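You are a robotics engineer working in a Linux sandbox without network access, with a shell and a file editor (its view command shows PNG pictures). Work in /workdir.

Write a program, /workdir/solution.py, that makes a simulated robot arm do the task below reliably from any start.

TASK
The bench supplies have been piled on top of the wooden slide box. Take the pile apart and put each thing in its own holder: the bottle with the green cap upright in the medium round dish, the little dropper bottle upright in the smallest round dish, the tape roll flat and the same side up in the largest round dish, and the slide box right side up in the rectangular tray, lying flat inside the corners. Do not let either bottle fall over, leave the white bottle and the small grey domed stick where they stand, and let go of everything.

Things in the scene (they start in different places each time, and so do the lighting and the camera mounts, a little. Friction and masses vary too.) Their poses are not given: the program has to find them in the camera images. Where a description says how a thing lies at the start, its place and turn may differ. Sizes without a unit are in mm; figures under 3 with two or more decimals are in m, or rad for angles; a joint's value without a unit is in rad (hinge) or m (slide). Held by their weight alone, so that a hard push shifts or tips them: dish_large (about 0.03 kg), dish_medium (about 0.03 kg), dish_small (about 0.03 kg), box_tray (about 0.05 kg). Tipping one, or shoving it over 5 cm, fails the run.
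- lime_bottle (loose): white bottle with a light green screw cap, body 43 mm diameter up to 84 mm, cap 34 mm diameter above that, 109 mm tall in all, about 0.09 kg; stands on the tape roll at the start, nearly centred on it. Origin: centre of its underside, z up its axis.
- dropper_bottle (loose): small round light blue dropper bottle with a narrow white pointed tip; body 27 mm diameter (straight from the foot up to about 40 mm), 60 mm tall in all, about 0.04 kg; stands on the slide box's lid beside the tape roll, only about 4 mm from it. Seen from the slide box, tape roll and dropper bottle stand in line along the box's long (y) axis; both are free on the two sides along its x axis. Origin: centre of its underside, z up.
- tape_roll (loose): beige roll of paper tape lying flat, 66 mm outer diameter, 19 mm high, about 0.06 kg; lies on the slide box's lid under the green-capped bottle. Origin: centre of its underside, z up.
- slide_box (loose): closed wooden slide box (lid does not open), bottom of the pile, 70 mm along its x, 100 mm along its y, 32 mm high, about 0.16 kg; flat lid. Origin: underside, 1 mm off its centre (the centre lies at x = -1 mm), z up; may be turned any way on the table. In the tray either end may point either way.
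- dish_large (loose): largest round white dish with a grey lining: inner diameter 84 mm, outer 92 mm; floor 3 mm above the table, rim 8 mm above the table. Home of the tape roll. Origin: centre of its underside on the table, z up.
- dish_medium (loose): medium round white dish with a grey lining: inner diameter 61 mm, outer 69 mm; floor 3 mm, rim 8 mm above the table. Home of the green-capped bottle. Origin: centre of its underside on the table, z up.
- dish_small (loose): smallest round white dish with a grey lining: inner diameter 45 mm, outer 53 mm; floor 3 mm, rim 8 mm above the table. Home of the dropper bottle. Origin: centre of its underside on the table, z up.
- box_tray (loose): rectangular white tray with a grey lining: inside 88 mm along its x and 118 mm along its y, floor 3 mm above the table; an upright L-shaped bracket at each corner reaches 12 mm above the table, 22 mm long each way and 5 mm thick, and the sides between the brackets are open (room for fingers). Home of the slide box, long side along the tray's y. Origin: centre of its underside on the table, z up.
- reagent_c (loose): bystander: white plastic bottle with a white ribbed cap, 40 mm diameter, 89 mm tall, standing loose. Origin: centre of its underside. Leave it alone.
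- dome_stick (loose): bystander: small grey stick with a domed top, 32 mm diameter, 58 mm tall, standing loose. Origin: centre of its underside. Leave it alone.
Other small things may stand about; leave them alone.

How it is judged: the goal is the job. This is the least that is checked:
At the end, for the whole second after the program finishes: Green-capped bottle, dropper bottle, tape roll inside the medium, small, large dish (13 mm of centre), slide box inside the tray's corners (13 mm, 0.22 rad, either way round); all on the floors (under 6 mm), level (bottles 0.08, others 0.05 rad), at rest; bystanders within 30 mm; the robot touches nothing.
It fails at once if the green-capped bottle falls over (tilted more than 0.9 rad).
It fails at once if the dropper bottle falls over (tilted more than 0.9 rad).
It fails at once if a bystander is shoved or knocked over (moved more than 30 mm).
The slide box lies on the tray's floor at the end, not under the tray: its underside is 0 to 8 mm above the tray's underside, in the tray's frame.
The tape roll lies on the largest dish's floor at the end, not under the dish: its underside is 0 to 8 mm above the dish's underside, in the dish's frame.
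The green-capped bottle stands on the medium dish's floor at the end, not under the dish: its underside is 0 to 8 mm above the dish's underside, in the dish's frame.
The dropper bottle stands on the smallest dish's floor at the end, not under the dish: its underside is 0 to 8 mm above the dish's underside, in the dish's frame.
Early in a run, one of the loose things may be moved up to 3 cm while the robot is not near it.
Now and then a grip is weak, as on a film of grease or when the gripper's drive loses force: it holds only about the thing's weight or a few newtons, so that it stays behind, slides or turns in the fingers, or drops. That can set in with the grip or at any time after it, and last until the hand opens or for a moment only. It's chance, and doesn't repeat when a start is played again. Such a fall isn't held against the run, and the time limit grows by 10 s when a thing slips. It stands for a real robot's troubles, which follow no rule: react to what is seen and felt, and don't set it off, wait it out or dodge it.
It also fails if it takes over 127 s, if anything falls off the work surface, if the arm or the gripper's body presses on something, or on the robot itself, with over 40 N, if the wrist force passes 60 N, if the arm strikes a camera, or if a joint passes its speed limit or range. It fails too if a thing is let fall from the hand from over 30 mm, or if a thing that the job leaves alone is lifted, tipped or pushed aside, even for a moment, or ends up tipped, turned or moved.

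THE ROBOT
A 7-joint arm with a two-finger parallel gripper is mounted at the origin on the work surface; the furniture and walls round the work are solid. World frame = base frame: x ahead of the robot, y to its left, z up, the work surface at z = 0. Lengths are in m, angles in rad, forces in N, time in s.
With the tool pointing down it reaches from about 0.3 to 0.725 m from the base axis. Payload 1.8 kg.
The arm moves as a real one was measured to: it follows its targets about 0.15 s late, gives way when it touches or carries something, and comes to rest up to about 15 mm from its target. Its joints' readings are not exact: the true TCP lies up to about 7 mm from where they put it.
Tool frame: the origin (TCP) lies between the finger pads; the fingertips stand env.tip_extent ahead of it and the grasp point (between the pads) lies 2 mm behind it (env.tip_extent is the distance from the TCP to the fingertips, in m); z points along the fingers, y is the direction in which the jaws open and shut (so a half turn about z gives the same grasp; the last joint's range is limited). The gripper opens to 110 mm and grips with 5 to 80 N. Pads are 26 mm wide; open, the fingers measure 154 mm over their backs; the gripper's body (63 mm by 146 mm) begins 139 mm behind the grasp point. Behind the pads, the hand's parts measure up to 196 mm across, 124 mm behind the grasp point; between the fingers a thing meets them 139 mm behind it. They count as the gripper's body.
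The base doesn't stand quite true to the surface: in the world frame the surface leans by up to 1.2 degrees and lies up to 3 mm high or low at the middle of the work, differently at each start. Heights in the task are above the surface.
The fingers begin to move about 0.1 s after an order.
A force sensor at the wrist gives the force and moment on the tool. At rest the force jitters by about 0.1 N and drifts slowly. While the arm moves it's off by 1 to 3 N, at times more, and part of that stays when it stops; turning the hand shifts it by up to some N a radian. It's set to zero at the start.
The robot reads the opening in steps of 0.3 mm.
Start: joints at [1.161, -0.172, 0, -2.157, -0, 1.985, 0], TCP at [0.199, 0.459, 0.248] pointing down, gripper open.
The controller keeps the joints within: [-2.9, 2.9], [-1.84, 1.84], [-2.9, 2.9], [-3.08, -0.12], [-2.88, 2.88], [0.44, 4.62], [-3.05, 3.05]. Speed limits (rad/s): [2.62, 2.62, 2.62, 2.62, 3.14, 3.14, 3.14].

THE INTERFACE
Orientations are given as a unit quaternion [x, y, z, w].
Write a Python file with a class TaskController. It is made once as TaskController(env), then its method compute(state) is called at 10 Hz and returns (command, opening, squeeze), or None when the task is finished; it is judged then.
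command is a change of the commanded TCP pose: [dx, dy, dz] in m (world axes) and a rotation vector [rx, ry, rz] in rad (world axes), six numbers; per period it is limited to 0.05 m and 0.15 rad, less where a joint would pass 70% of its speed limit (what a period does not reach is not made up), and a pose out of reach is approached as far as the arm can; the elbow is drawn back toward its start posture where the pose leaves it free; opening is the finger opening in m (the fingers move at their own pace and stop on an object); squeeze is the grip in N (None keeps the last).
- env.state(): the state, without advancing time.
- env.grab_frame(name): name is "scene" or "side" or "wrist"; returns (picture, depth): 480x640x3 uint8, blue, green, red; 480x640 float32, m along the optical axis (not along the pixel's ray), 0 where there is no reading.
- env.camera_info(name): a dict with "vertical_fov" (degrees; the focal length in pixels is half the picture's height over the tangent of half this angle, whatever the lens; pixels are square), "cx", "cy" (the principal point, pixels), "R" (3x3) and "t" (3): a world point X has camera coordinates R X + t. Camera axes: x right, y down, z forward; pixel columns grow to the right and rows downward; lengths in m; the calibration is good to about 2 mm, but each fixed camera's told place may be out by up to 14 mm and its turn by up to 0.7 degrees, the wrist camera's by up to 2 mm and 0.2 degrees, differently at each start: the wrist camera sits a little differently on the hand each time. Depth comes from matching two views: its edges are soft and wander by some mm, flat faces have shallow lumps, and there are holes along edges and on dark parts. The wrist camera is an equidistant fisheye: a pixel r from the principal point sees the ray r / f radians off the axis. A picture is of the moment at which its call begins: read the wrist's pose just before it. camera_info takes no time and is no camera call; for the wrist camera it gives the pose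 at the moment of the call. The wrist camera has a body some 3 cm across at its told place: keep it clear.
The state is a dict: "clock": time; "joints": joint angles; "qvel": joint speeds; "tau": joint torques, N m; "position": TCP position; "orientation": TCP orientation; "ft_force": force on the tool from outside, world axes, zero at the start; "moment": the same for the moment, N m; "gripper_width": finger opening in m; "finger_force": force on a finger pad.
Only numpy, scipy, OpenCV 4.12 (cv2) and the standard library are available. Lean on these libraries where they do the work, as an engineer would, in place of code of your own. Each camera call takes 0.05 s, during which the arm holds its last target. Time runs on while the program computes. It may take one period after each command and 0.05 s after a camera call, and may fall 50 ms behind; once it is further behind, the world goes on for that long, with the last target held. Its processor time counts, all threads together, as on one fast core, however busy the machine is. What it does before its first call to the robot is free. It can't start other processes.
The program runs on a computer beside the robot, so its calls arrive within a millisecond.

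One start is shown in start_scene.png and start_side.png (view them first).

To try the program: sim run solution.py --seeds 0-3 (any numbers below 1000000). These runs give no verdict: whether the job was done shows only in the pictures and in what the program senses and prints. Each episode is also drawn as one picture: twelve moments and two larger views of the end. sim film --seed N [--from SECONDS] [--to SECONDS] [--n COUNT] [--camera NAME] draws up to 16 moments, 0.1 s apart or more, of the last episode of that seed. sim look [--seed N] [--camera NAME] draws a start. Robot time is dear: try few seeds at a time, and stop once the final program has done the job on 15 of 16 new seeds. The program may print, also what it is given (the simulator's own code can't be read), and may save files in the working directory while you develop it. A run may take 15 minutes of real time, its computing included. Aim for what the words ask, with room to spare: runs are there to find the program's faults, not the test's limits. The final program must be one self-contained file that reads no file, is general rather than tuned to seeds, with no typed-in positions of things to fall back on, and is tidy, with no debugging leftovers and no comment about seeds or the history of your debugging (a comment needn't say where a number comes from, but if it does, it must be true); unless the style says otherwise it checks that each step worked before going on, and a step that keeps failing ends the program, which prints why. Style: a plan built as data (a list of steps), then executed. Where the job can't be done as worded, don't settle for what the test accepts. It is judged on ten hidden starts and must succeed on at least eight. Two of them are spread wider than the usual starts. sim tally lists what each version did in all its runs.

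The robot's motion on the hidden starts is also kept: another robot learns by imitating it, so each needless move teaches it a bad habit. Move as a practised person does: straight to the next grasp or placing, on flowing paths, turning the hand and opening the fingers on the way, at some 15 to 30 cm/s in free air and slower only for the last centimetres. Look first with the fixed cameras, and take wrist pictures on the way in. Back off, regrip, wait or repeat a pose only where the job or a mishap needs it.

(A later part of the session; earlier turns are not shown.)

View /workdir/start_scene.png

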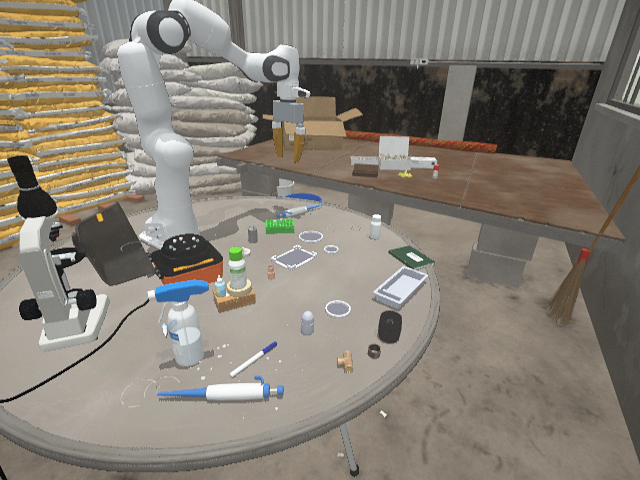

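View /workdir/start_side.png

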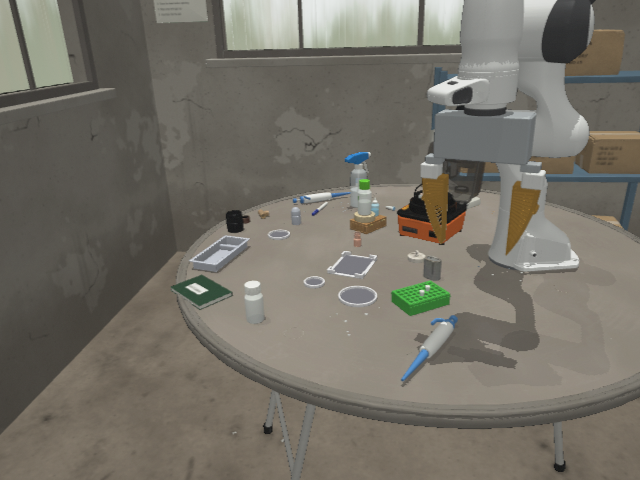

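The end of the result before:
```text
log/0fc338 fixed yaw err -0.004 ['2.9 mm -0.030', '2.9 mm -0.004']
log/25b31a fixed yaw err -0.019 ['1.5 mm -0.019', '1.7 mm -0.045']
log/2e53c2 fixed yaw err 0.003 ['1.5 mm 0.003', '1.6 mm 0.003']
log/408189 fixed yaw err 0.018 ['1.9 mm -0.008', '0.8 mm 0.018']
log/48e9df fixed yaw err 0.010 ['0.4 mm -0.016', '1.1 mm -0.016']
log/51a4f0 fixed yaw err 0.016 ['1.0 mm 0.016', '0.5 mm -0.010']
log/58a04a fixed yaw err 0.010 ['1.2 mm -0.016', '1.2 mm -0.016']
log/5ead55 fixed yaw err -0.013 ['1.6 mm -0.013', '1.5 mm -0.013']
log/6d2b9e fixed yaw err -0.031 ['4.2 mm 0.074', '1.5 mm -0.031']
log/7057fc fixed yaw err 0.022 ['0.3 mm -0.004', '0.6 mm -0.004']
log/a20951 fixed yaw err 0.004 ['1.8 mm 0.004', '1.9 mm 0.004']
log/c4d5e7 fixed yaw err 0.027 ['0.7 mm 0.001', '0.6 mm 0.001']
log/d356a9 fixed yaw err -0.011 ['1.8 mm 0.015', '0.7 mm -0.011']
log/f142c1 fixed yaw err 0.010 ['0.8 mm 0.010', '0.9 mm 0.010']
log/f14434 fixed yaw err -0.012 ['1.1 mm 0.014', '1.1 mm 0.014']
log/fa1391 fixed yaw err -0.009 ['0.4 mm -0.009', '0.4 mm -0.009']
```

```bash
cd /workdir && sim run solution.py --seeds 104-107
```

```text
seed 104: ran (31.03 s, 1.28 s of it while the program computed)
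  peaks (forces smoothed over 0.04 s; joint_speed as a share of its limit): {'wrist_N': 7.06, 'joint_speed': 0.38}
  printed:
    7.4 s: the green-capped bottle is in the medium dish, 2 mm off centre
    14.2 s: the dropper bottle is in the small dish, 3 mm off centre
    21.3 s: the tape roll is in the large dish, 3 mm off centre
    29.1 s: the slide box is in the tray, 3 mm off centre
    Everything is in its holder.
seed 105: ran (31.14 s, 1.19 s of it while the program computed)
  peaks (forces smoothed over 0.04 s; joint_speed as a share of its limit): {'wrist_N': 6.21, 'joint_speed': 0.36}
  printed:
    8.6 s: the green-capped bottle is in the medium dish, 0 mm off centre
    15.5 s: the dropper bottle is in the small dish, 0 mm off centre
    22.2 s: the tape roll is in the large dish, 1 mm off centre
    29.2 s: the slide box is in the tray, 2 mm off centre
    Everything is in its holder.
seed 106: ran (29.21 s, 1.16 s of it while the program computed)
  peaks (forces smoothed over 0.04 s; joint_speed as a share of its limit): {'wrist_N': 8.25, 'joint_speed': 0.44}
  printed:
    7.5 s: the green-capped bottle is in the medium dish, 2 mm off centre
    13.7 s: the dropper bottle is in the small dish, 1 mm off centre
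    20.4 s: the tape roll is in the large dish, 2 mm off centre
    27.3 s: the slide box is in the tray, 2 mm off centre
    Everything is in its holder.
seed 107: ran (32.62 s, 0.92 s of it while the program computed)
  peaks (forces smoothed over 0.04 s; joint_speed as a share of its limit): {'wrist_N': 7.68, 'joint_speed': 0.4}
  printed:
    9.3 s: the green-capped bottle is in the medium dish, 2 mm off centre
    16.4 s: the dropper bottle is in the small dish, 2 mm off centre
    23.9 s: the tape roll is in the large dish, 2 mm off centre
    30.7 s: the slide box is in the tray, 2 mm off centre
    Everything is in its holder.
seed 104 drawn, picture: /workdir/pics/film_47_104.png
seed 105 drawn, picture: /workdir/pics/film_47_105.png
seed 106 drawn, picture: /workdir/pics/film_47_106.png
seed 107 drawn, picture: /workdir/pics/film_47_107.png
4 run
```

```bash
cd /workdir && cat > ends.py <<'E'
import cv2,sys,glob,numpy as np,os
ims=[cv2.imread(max(glob.glob('pics/film_*_%s.png'%s),key=os.path.getmtime))[675:] for s in sys.argv[1:]]
cv2.imwrite('a.png',np.vstack(ims))
E
python3 ends.py 104 105 106 107
```

View /workdir/a.png

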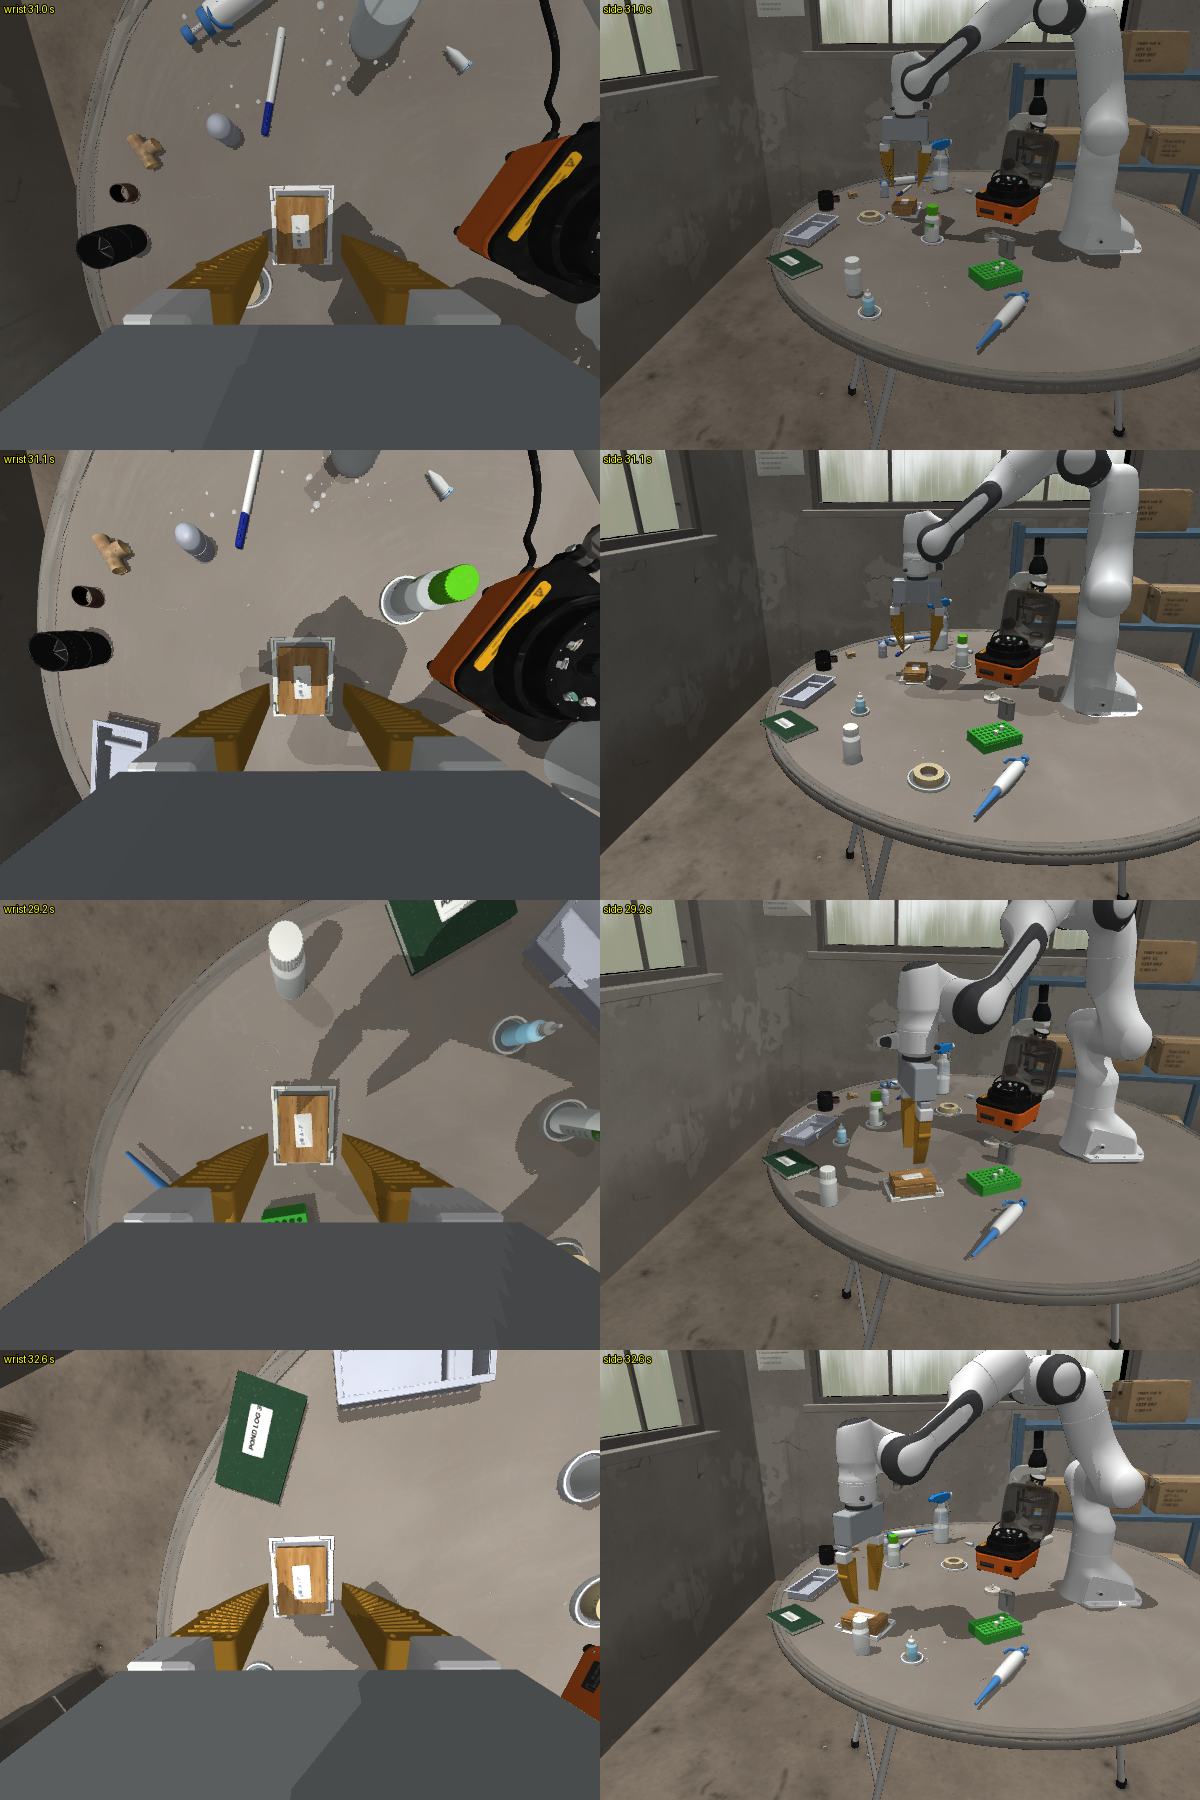

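```bash
cd /workdir && sim run solution.py --seeds 108-111 && python3 ends.py 108 109 110 111
```

View /workdir/a.png

```text
seed 108: ran (38.05 s, 0.85 s of it while the program computed)
  peaks (forces smoothed over 0.04 s; joint_speed as a share of its limit): {'wrist_N': 8.87, 'joint_speed': 0.28}
  printed:
    8.4 s: the green-capped bottle is in the medium dish, 0 mm off centre
    19.5 s: the dropper bottle is in the small dish, 1 mm off centre
    28.1 s: the tape roll is in the large dish, 2 mm off centre
    36.1 s: the slide box is in the tray, 0 mm off centre
    Everything is in its holder.
seed 109: ran (34.63 s, 1.03 s of it while the program computed)
  peaks (forces smoothed over 0.04 s; joint_speed as a share of its limit): {'wrist_N': 8.36, 'joint_speed': 0.35}
  printed:
    9.1 s: the green-capped bottle is in the medium dish, 1 mm off centre
    16.8 s: the dropper bottle is in the small dish, 2 mm off centre
    23.6 s: the tape roll is in the large dish, 1 mm off centre
    32.7 s: the slide box is in the tray, 1 mm off centre
    Everything is in its holder.
seed 110: ran (34.48 s, 1.88 s of it while the program computed)
  peaks (forces smoothed over 0.04 s; joint_speed as a share of its limit): {'wrist_N': 6.38, 'joint_speed': 0.37}
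  printed:
    10.2 s: the green-capped bottle is in the medium dish, 3 mm off centre
    18.4 s: the dropper bottle is in the small dish, 1 mm off centre
    25.4 s: the tape roll is in the large dish, 2 mm off centre
    32.6 s: the slide box is in the tray, 2 mm off centre
    Everything is in its holder.
seed 111: ran (32.68 s, 0.98 s of it while the program computed)
  peaks (forces smoothed over 0.04 s; joint_speed as a share of its limit): {'wrist_N': 6.91, 'joint_speed': 0.4}
  printed:
    7.8 s: the green-capped bottle is in the medium dish, 1 mm off centre
    14.8 s: the dropper bottle is in the small dish, 2 mm off centre
    21.7 s: the tape roll is in the large dish, 3 mm off centre
    25.6 s, pick the slide box: the grip was weak
    30.8 s: the slide box is in the tray, 3 mm off centre
    Everything is in its holder.
seed 108 drawn, picture: /workdir/pics/film_51_108.png
seed 109 drawn, picture: /workdir/pics/film_51_109.png
seed 110 drawn, picture: /workdir/pics/film_51_110.png
seed 111 drawn, picture: /workdir/pics/film_51_111.png
4 run
```

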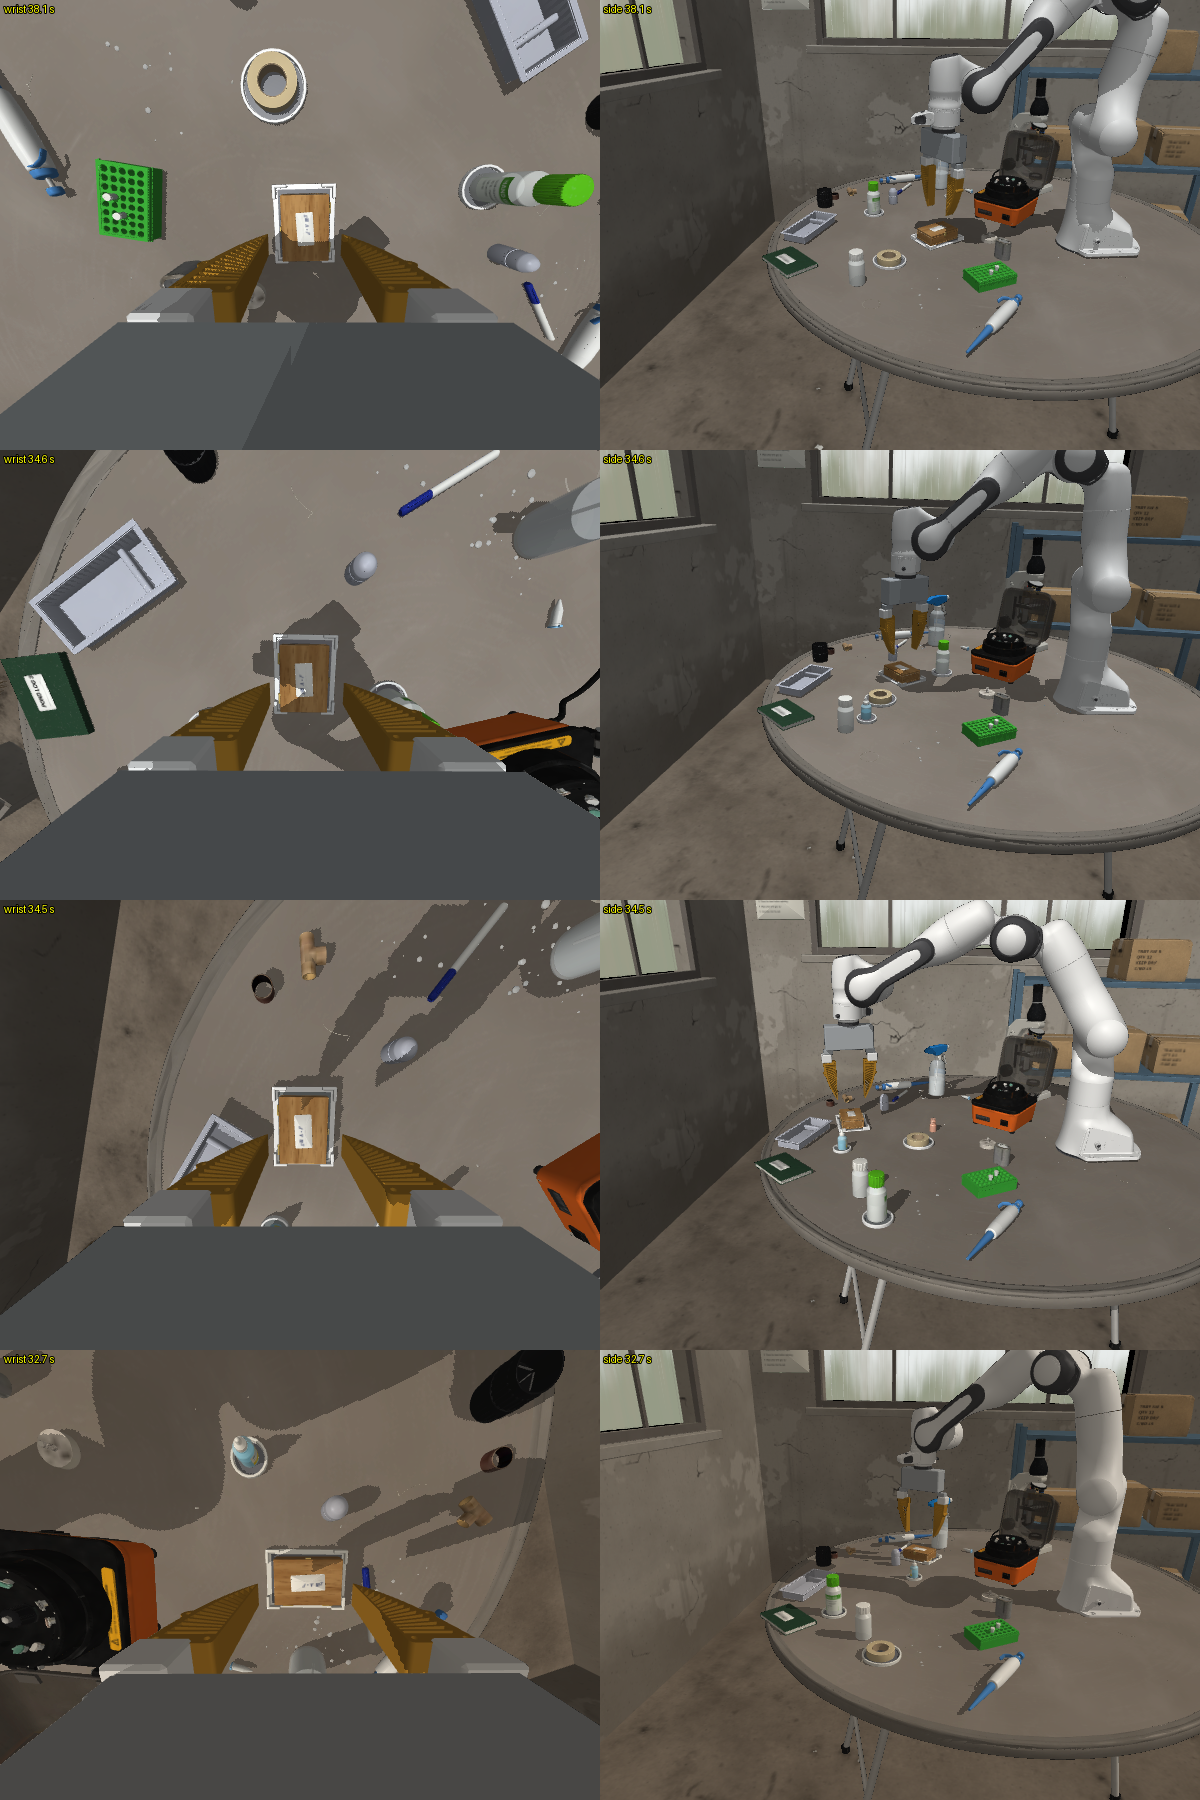

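View /workdir/pics/film_51_108.png

```bash
cd /workdir && sim film --seed 111 --from 23 --to 32.6 --n 12 --camera scene
```

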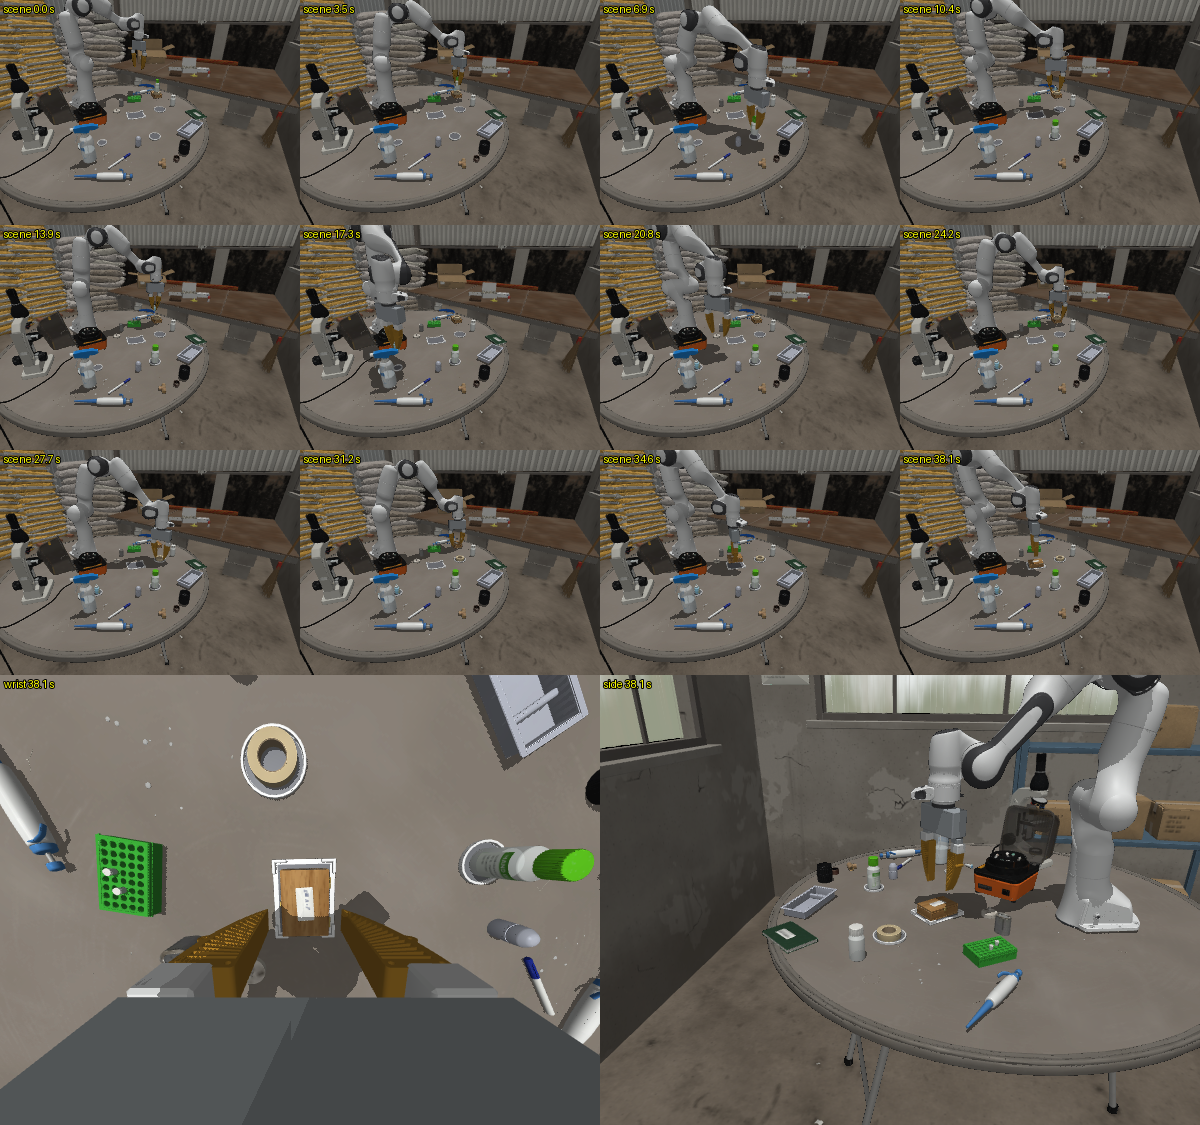

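```text
picture: /workdir/pics/part_0_111.png
```

View /workdir/pics/part_0_111.png

```bash
cd /workdir && sim film --seed 108 --from 17 --to 21.5 --n 6 --camera side
```

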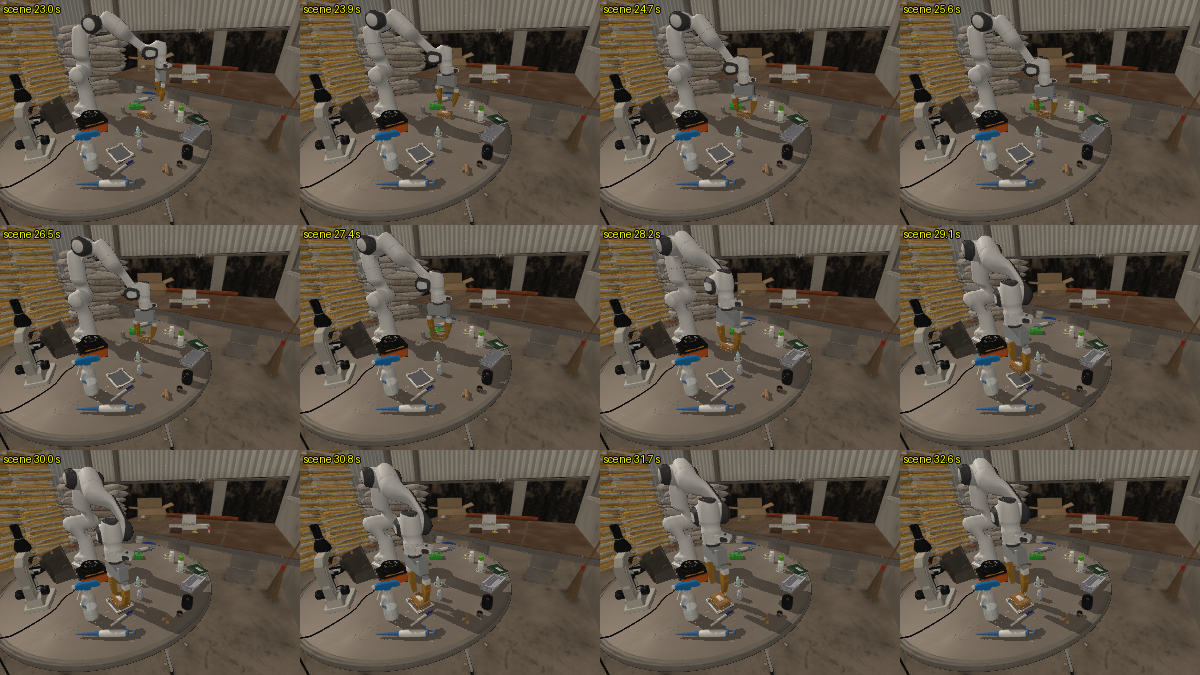

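```text
picture: /workdir/pics/part_1_108.png
```

View /workdir/pics/part_1_108.png

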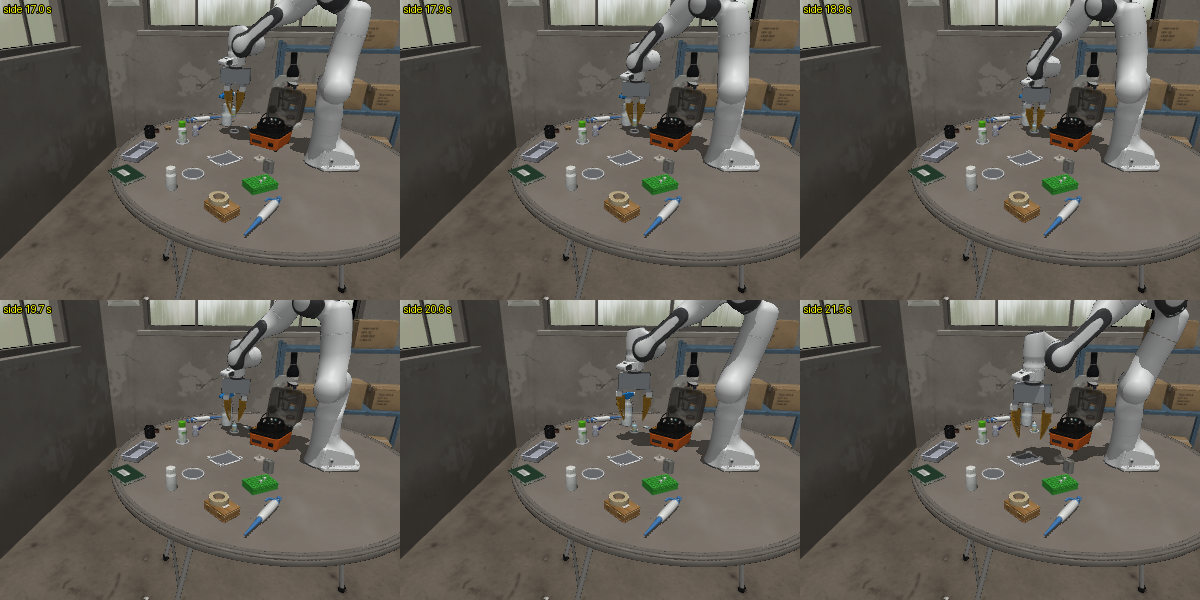

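```bash
cd /workdir && sim run solution.py --seeds 112-115 && python3 ends.py 112 113 114 115
```

View /workdir/a.png

```text
seed 112: ran (35.98 s, 1.12 s of it while the program computed)
  peaks (forces smoothed over 0.04 s; joint_speed as a share of its limit): {'wrist_N': 8.11, 'joint_speed': 0.31}
  printed:
    9.8 s: the green-capped bottle is in the medium dish, 2 mm off centre
    18.0 s: the dropper bottle is in the small dish, 2 mm off centre
    26.3 s: the tape roll is in the large dish, 2 mm off centre
    34.1 s: the slide box is in the tray, 1 mm off centre
    Everything is in its holder.
seed 113: ran (32.52 s, 1.48 s of it while the program computed)
  peaks (forces smoothed over 0.04 s; joint_speed as a share of its limit): {'wrist_N': 6.71, 'joint_speed': 0.28}
  printed:
    8.8 s: the green-capped bottle is in the medium dish, 2 mm off centre
    15.9 s: the dropper bottle is in the small dish, 2 mm off centre
    23.8 s: the tape roll is in the large dish, 1 mm off centre
    30.6 s: the slide box is in the tray, 1 mm off centre
    Everything is in its holder.
seed 114: ran (31.37 s, 1.07 s of it while the program computed)
  peaks (forces smoothed over 0.04 s; joint_speed as a share of its limit): {'wrist_N': 8.81, 'joint_speed': 0.3}
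  printed:
    7.5 s: the green-capped bottle is in the medium dish, 2 mm off centre
    15.8 s: the dropper bottle is in the small dish, 3 mm off centre
    23.0 s: the tape roll is in the large dish, 1 mm off centre
    29.5 s: the slide box is in the tray, 1 mm off centre
    Everything is in its holder.
seed 115: ran (34.58 s, 1.12 s of it while the program computed)
  peaks (forces smoothed over 0.04 s; joint_speed as a share of its limit): {'wrist_N': 6.15, 'joint_speed': 0.38}
  printed:
    9.6 s: the green-capped bottle is in the medium dish, 2 mm off centre
    14.3 s, pick the dropper bottle: the grip was weak
    18.4 s: the dropper bottle is in the small dish, 2 mm off centre
    25.4 s: the tape roll is in the large dish, 2 mm off centre
    28.4 s, pick the slide box: the grip was weak
    32.7 s: the slide box is in the tray, 2 mm off centre
    Everything is in its holder.
seed 112 drawn, picture: /workdir/pics/film_55_112.png
seed 113 drawn, picture: /workdir/pics/film_55_113.png
seed 114 drawn, picture: /workdir/pics/film_55_114.png
seed 115 drawn, picture: /workdir/pics/film_55_115.png
4 run
```

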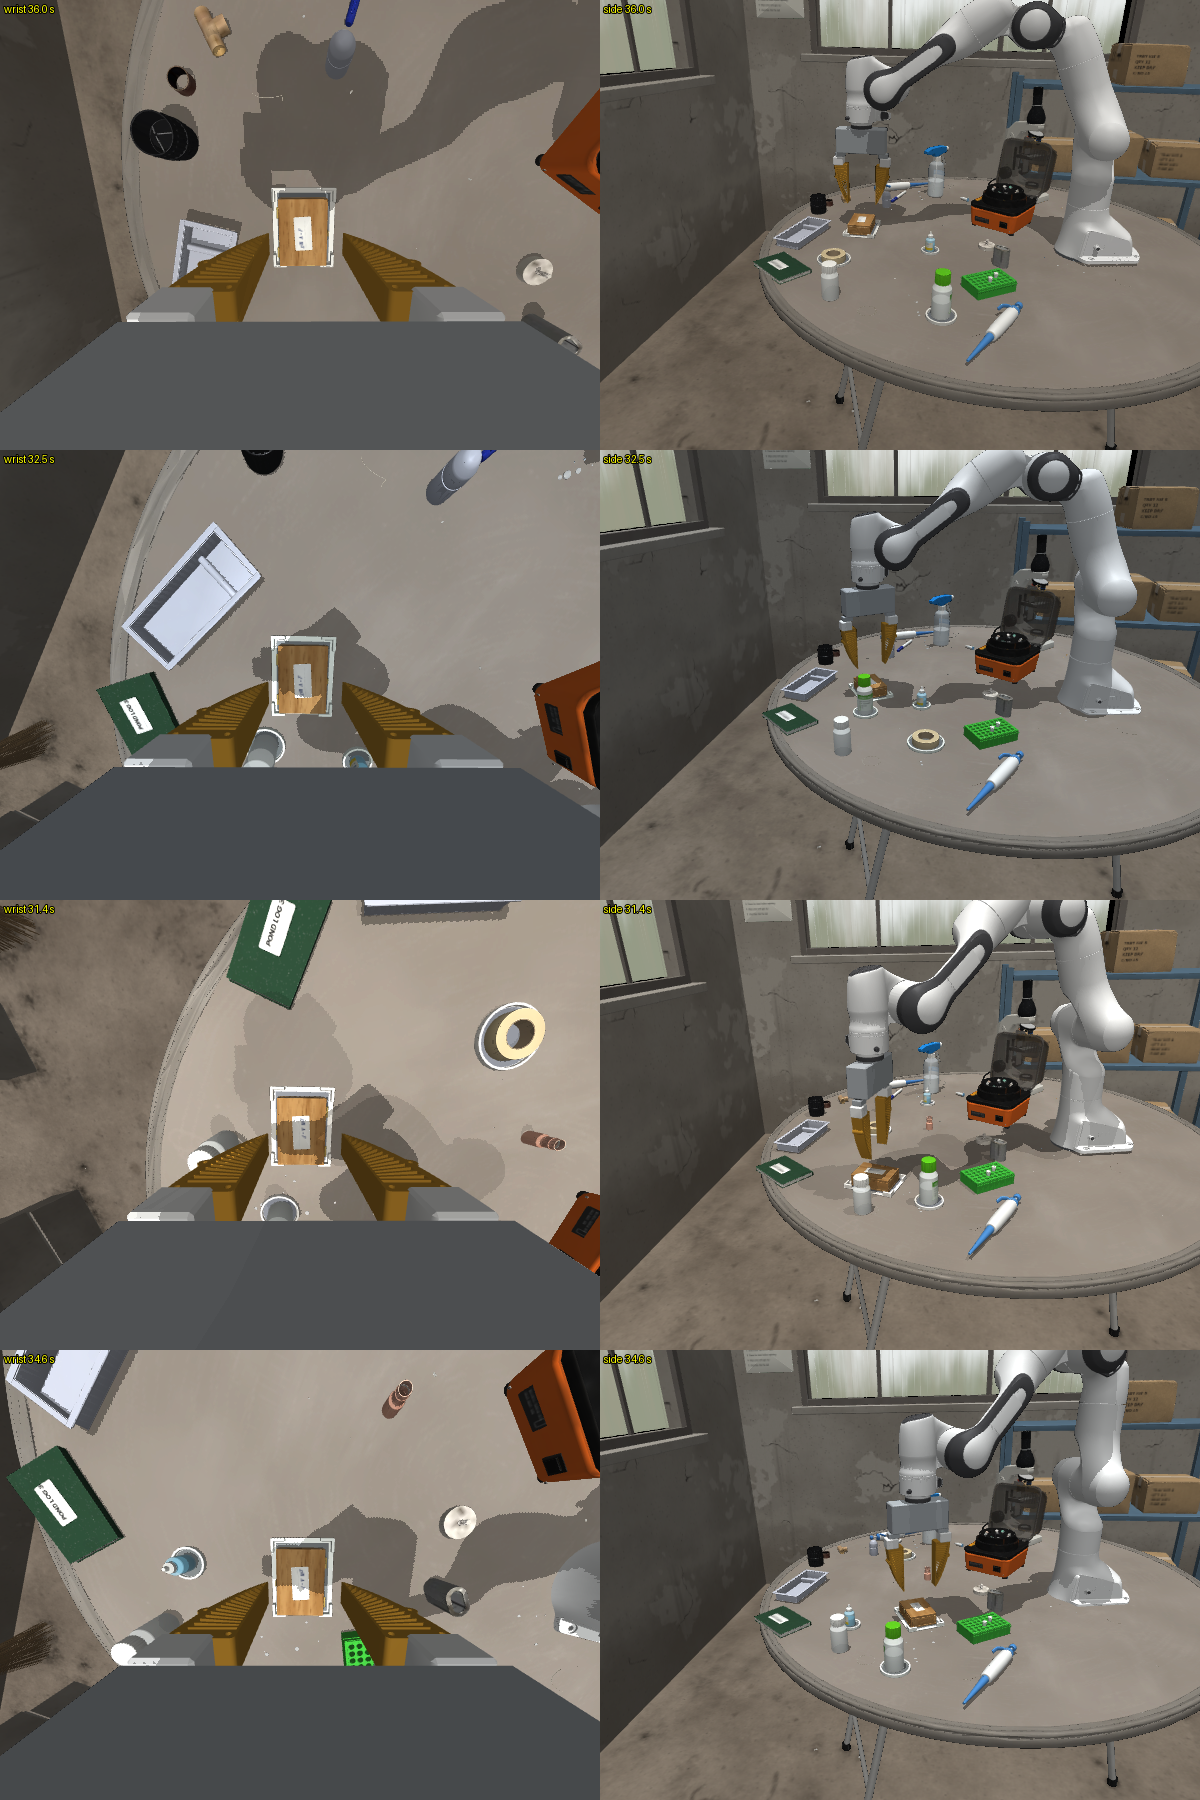

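```bash
cd /workdir && sim run solution.py --seeds 116-119 && python3 ends.py 116 117 118 119
```

View /workdir/a.png

```text
seed 116: ran (29.27 s, 1.37 s of it while the program computed)
  peaks (forces smoothed over 0.04 s; joint_speed as a share of its limit): {'wrist_N': 7.03, 'joint_speed': 0.25}
  printed:
    7.8 s: the green-capped bottle is in the medium dish, 2 mm off centre
    14.4 s: the dropper bottle is in the small dish, 2 mm off centre
    21.6 s: the tape roll is in the large dish, 1 mm off centre
    27.4 s: the slide box is in the tray, 1 mm off centre
    Everything is in its holder.
seed 117: ran (35.24 s, 1.29 s of it while the program computed)
  peaks (forces smoothed over 0.04 s; joint_speed as a share of its limit): {'wrist_N': 5.48, 'joint_speed': 0.34}
  printed:
    8.8 s: the green-capped bottle is in the medium dish, 1 mm off centre
    16.0 s: the dropper bottle is in the small dish, 2 mm off centre
    25.0 s: the tape roll is in the large dish, 2 mm off centre
    33.3 s: the slide box is in the tray, 2 mm off centre
    Everything is in its holder.
seed 118: ran (35.62 s, 0.67 s of it while the program computed)
  peaks (forces smoothed over 0.04 s; joint_speed as a share of its limit): {'wrist_N': 6.3, 'joint_speed': 0.25}
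  printed:
    7.8 s: the green-capped bottle is in the medium dish, 1 mm off centre
    15.8 s: the dropper bottle is in the small dish, 1 mm off centre
    24.2 s: the tape roll is in the large dish, 1 mm off centre
    33.7 s: the slide box is in the tray, 1 mm off centre
    Everything is in its holder.
seed 119: ran (32.14 s, 0.99 s of it while the program computed)
  peaks (forces smoothed over 0.04 s; joint_speed as a share of its limit): {'wrist_N': 5.72, 'joint_speed': 0.37}
  printed:
    8.2 s: the green-capped bottle is in the medium dish, 2 mm off centre
    14.9 s: the dropper bottle is in the small dish, 1 mm off centre
    22.8 s: the tape roll is in the large dish, 1 mm off centre
    30.2 s: the slide box is in the tray, 1 mm off centre
    Everything is in its holder.
seed 116 drawn, picture: /workdir/pics/film_59_116.png
seed 117 drawn, picture: /workdir/pics/film_59_117.png
seed 118 drawn, picture: /workdir/pics/film_59_118.png
seed 119 drawn, picture: /workdir/pics/film_59_119.png
4 run
```

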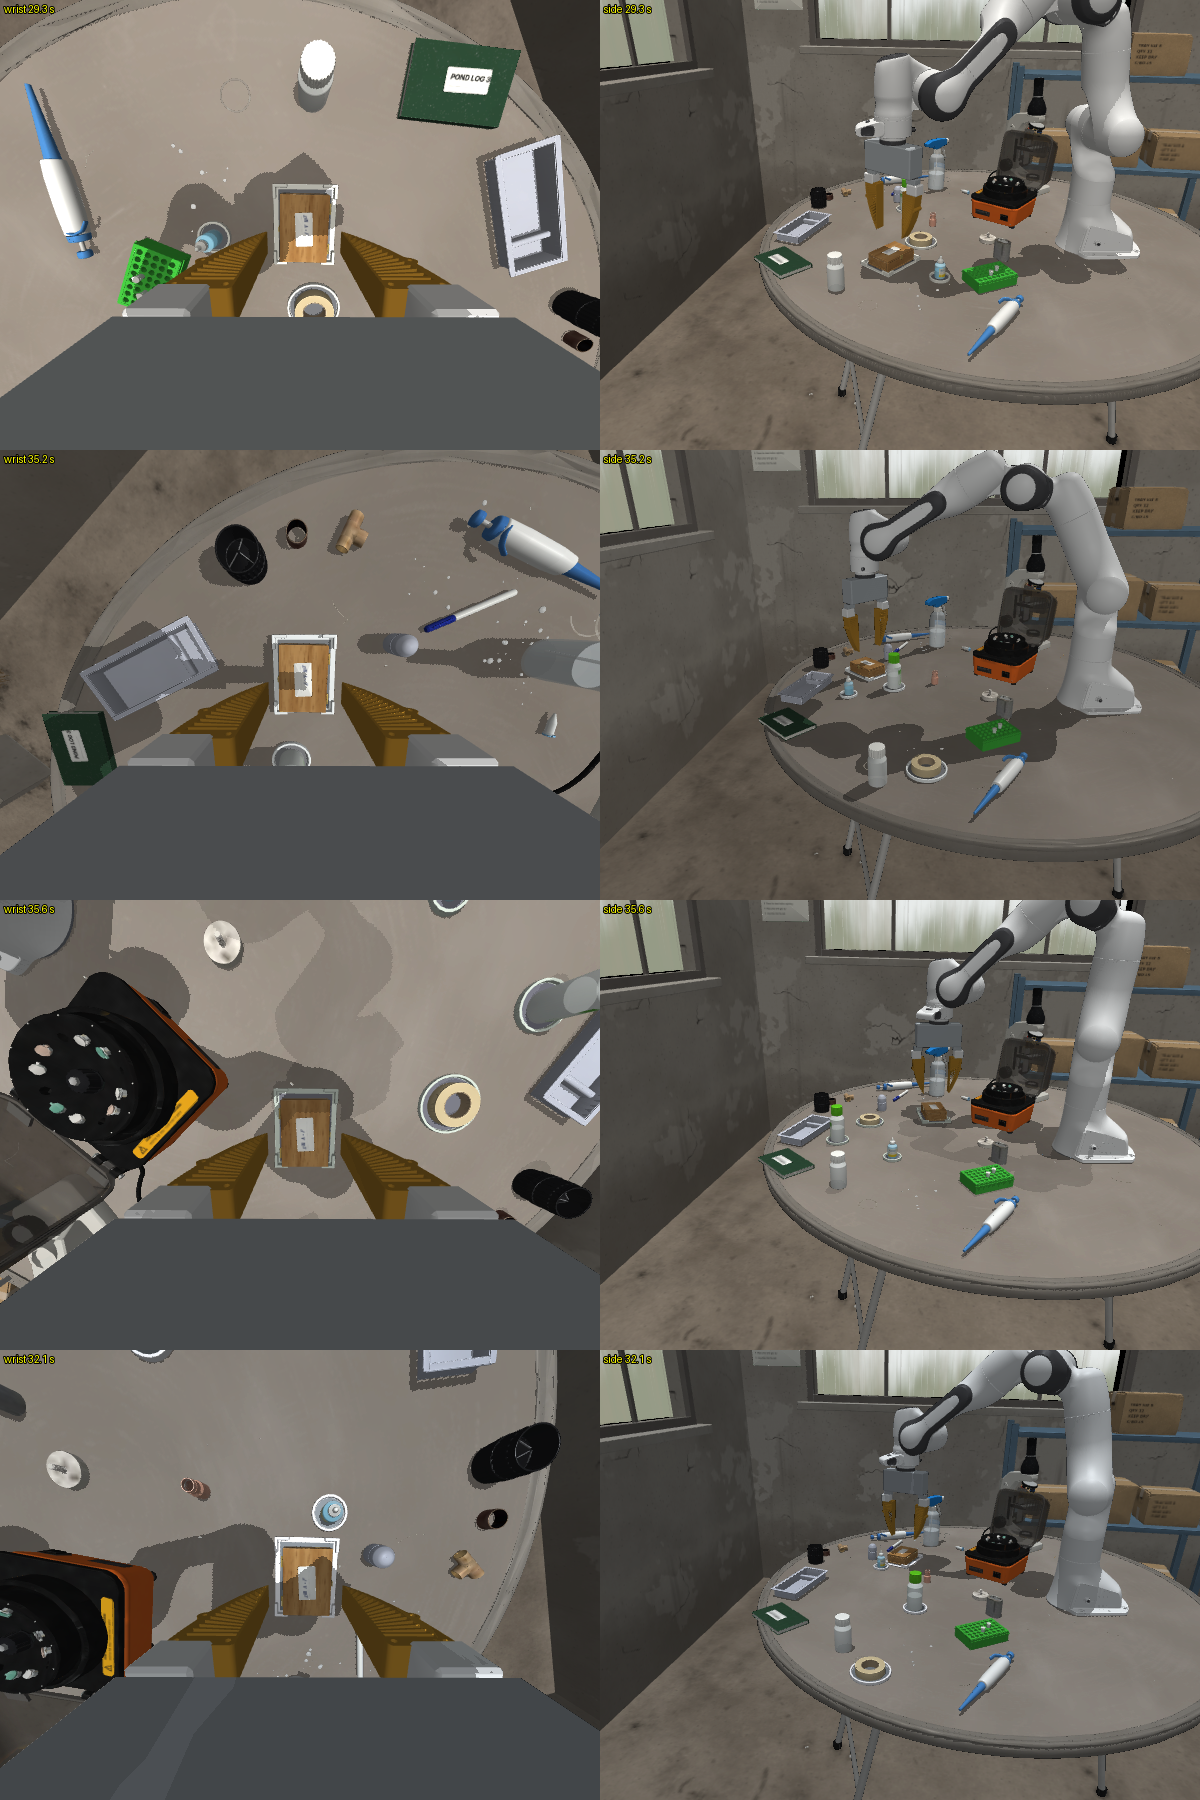

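```bash
cd /workdir && sim tally; grep -n -i -E 'seed|debug|open\(|pickle' solution.py; wc -l solution.py
```

```text
versions 1-5: 17 runs
version 6, dev.py: 1 runs, on seeds 0; peak wrist force 6 N, highest fall 0 mm, largest shift of a thing to be left alone 0 mm
version 7, dev.py: 7 runs, on seeds 0-6; peak wrist force 9 N, highest fall 0 mm, largest shift of a thing to be left alone 0 mm
version 8, dev.py: 2 runs, on seeds 1,11; peak wrist force 32 N, highest fall 22 mm, largest shift of a thing to be left alone 0 mm
version 9, dev.py: 6 runs, on seeds 7-12; peak wrist force 8 N, highest fall 0 mm, largest shift of a thing to be left alone 0 mm
version 10, dev_22.py: 1 runs, on seeds 22; peak wrist force 3 N, highest fall 45 mm, largest shift of a thing to be left alone 0 mm
version 11, dev_21.py: 1 runs, on seeds 21; peak wrist force 8 N, highest fall 55 mm, largest shift of a thing to be left alone 0 mm
version 12, dev_20.py: 1 runs, on seeds 20; peak wrist force 8 N, highest fall 63 mm, largest shift of a thing to be left alone 0 mm
version 13, dev_22.py: 1 runs, on seeds 22; peak wrist force 12 N, highest fall 0 mm, largest shift of a thing to be left alone 0 mm
version 14, dev_21.py: 1 runs, on seeds 21; peak wrist force 6 N, highest fall 0 mm, largest shift of a thing to be left alone 0 mm
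version 15, solution.py: 4 runs, on seeds 100-103; peak wrist force 7 N, highest fall 0 mm, largest shift of a thing to be left alone 0 mm
version 16, dev.py: 1 runs, on seeds 100; peak wrist force 8 N, highest fall 0 mm, largest shift of a thing to be left alone 0 mm
version 17, solution.py as it stands: 16 runs, on seeds 104-119; peak wrist force 9 N, highest fall 0 mm, largest shift of a thing to be left alone 0 mm
1051 solution.py
```

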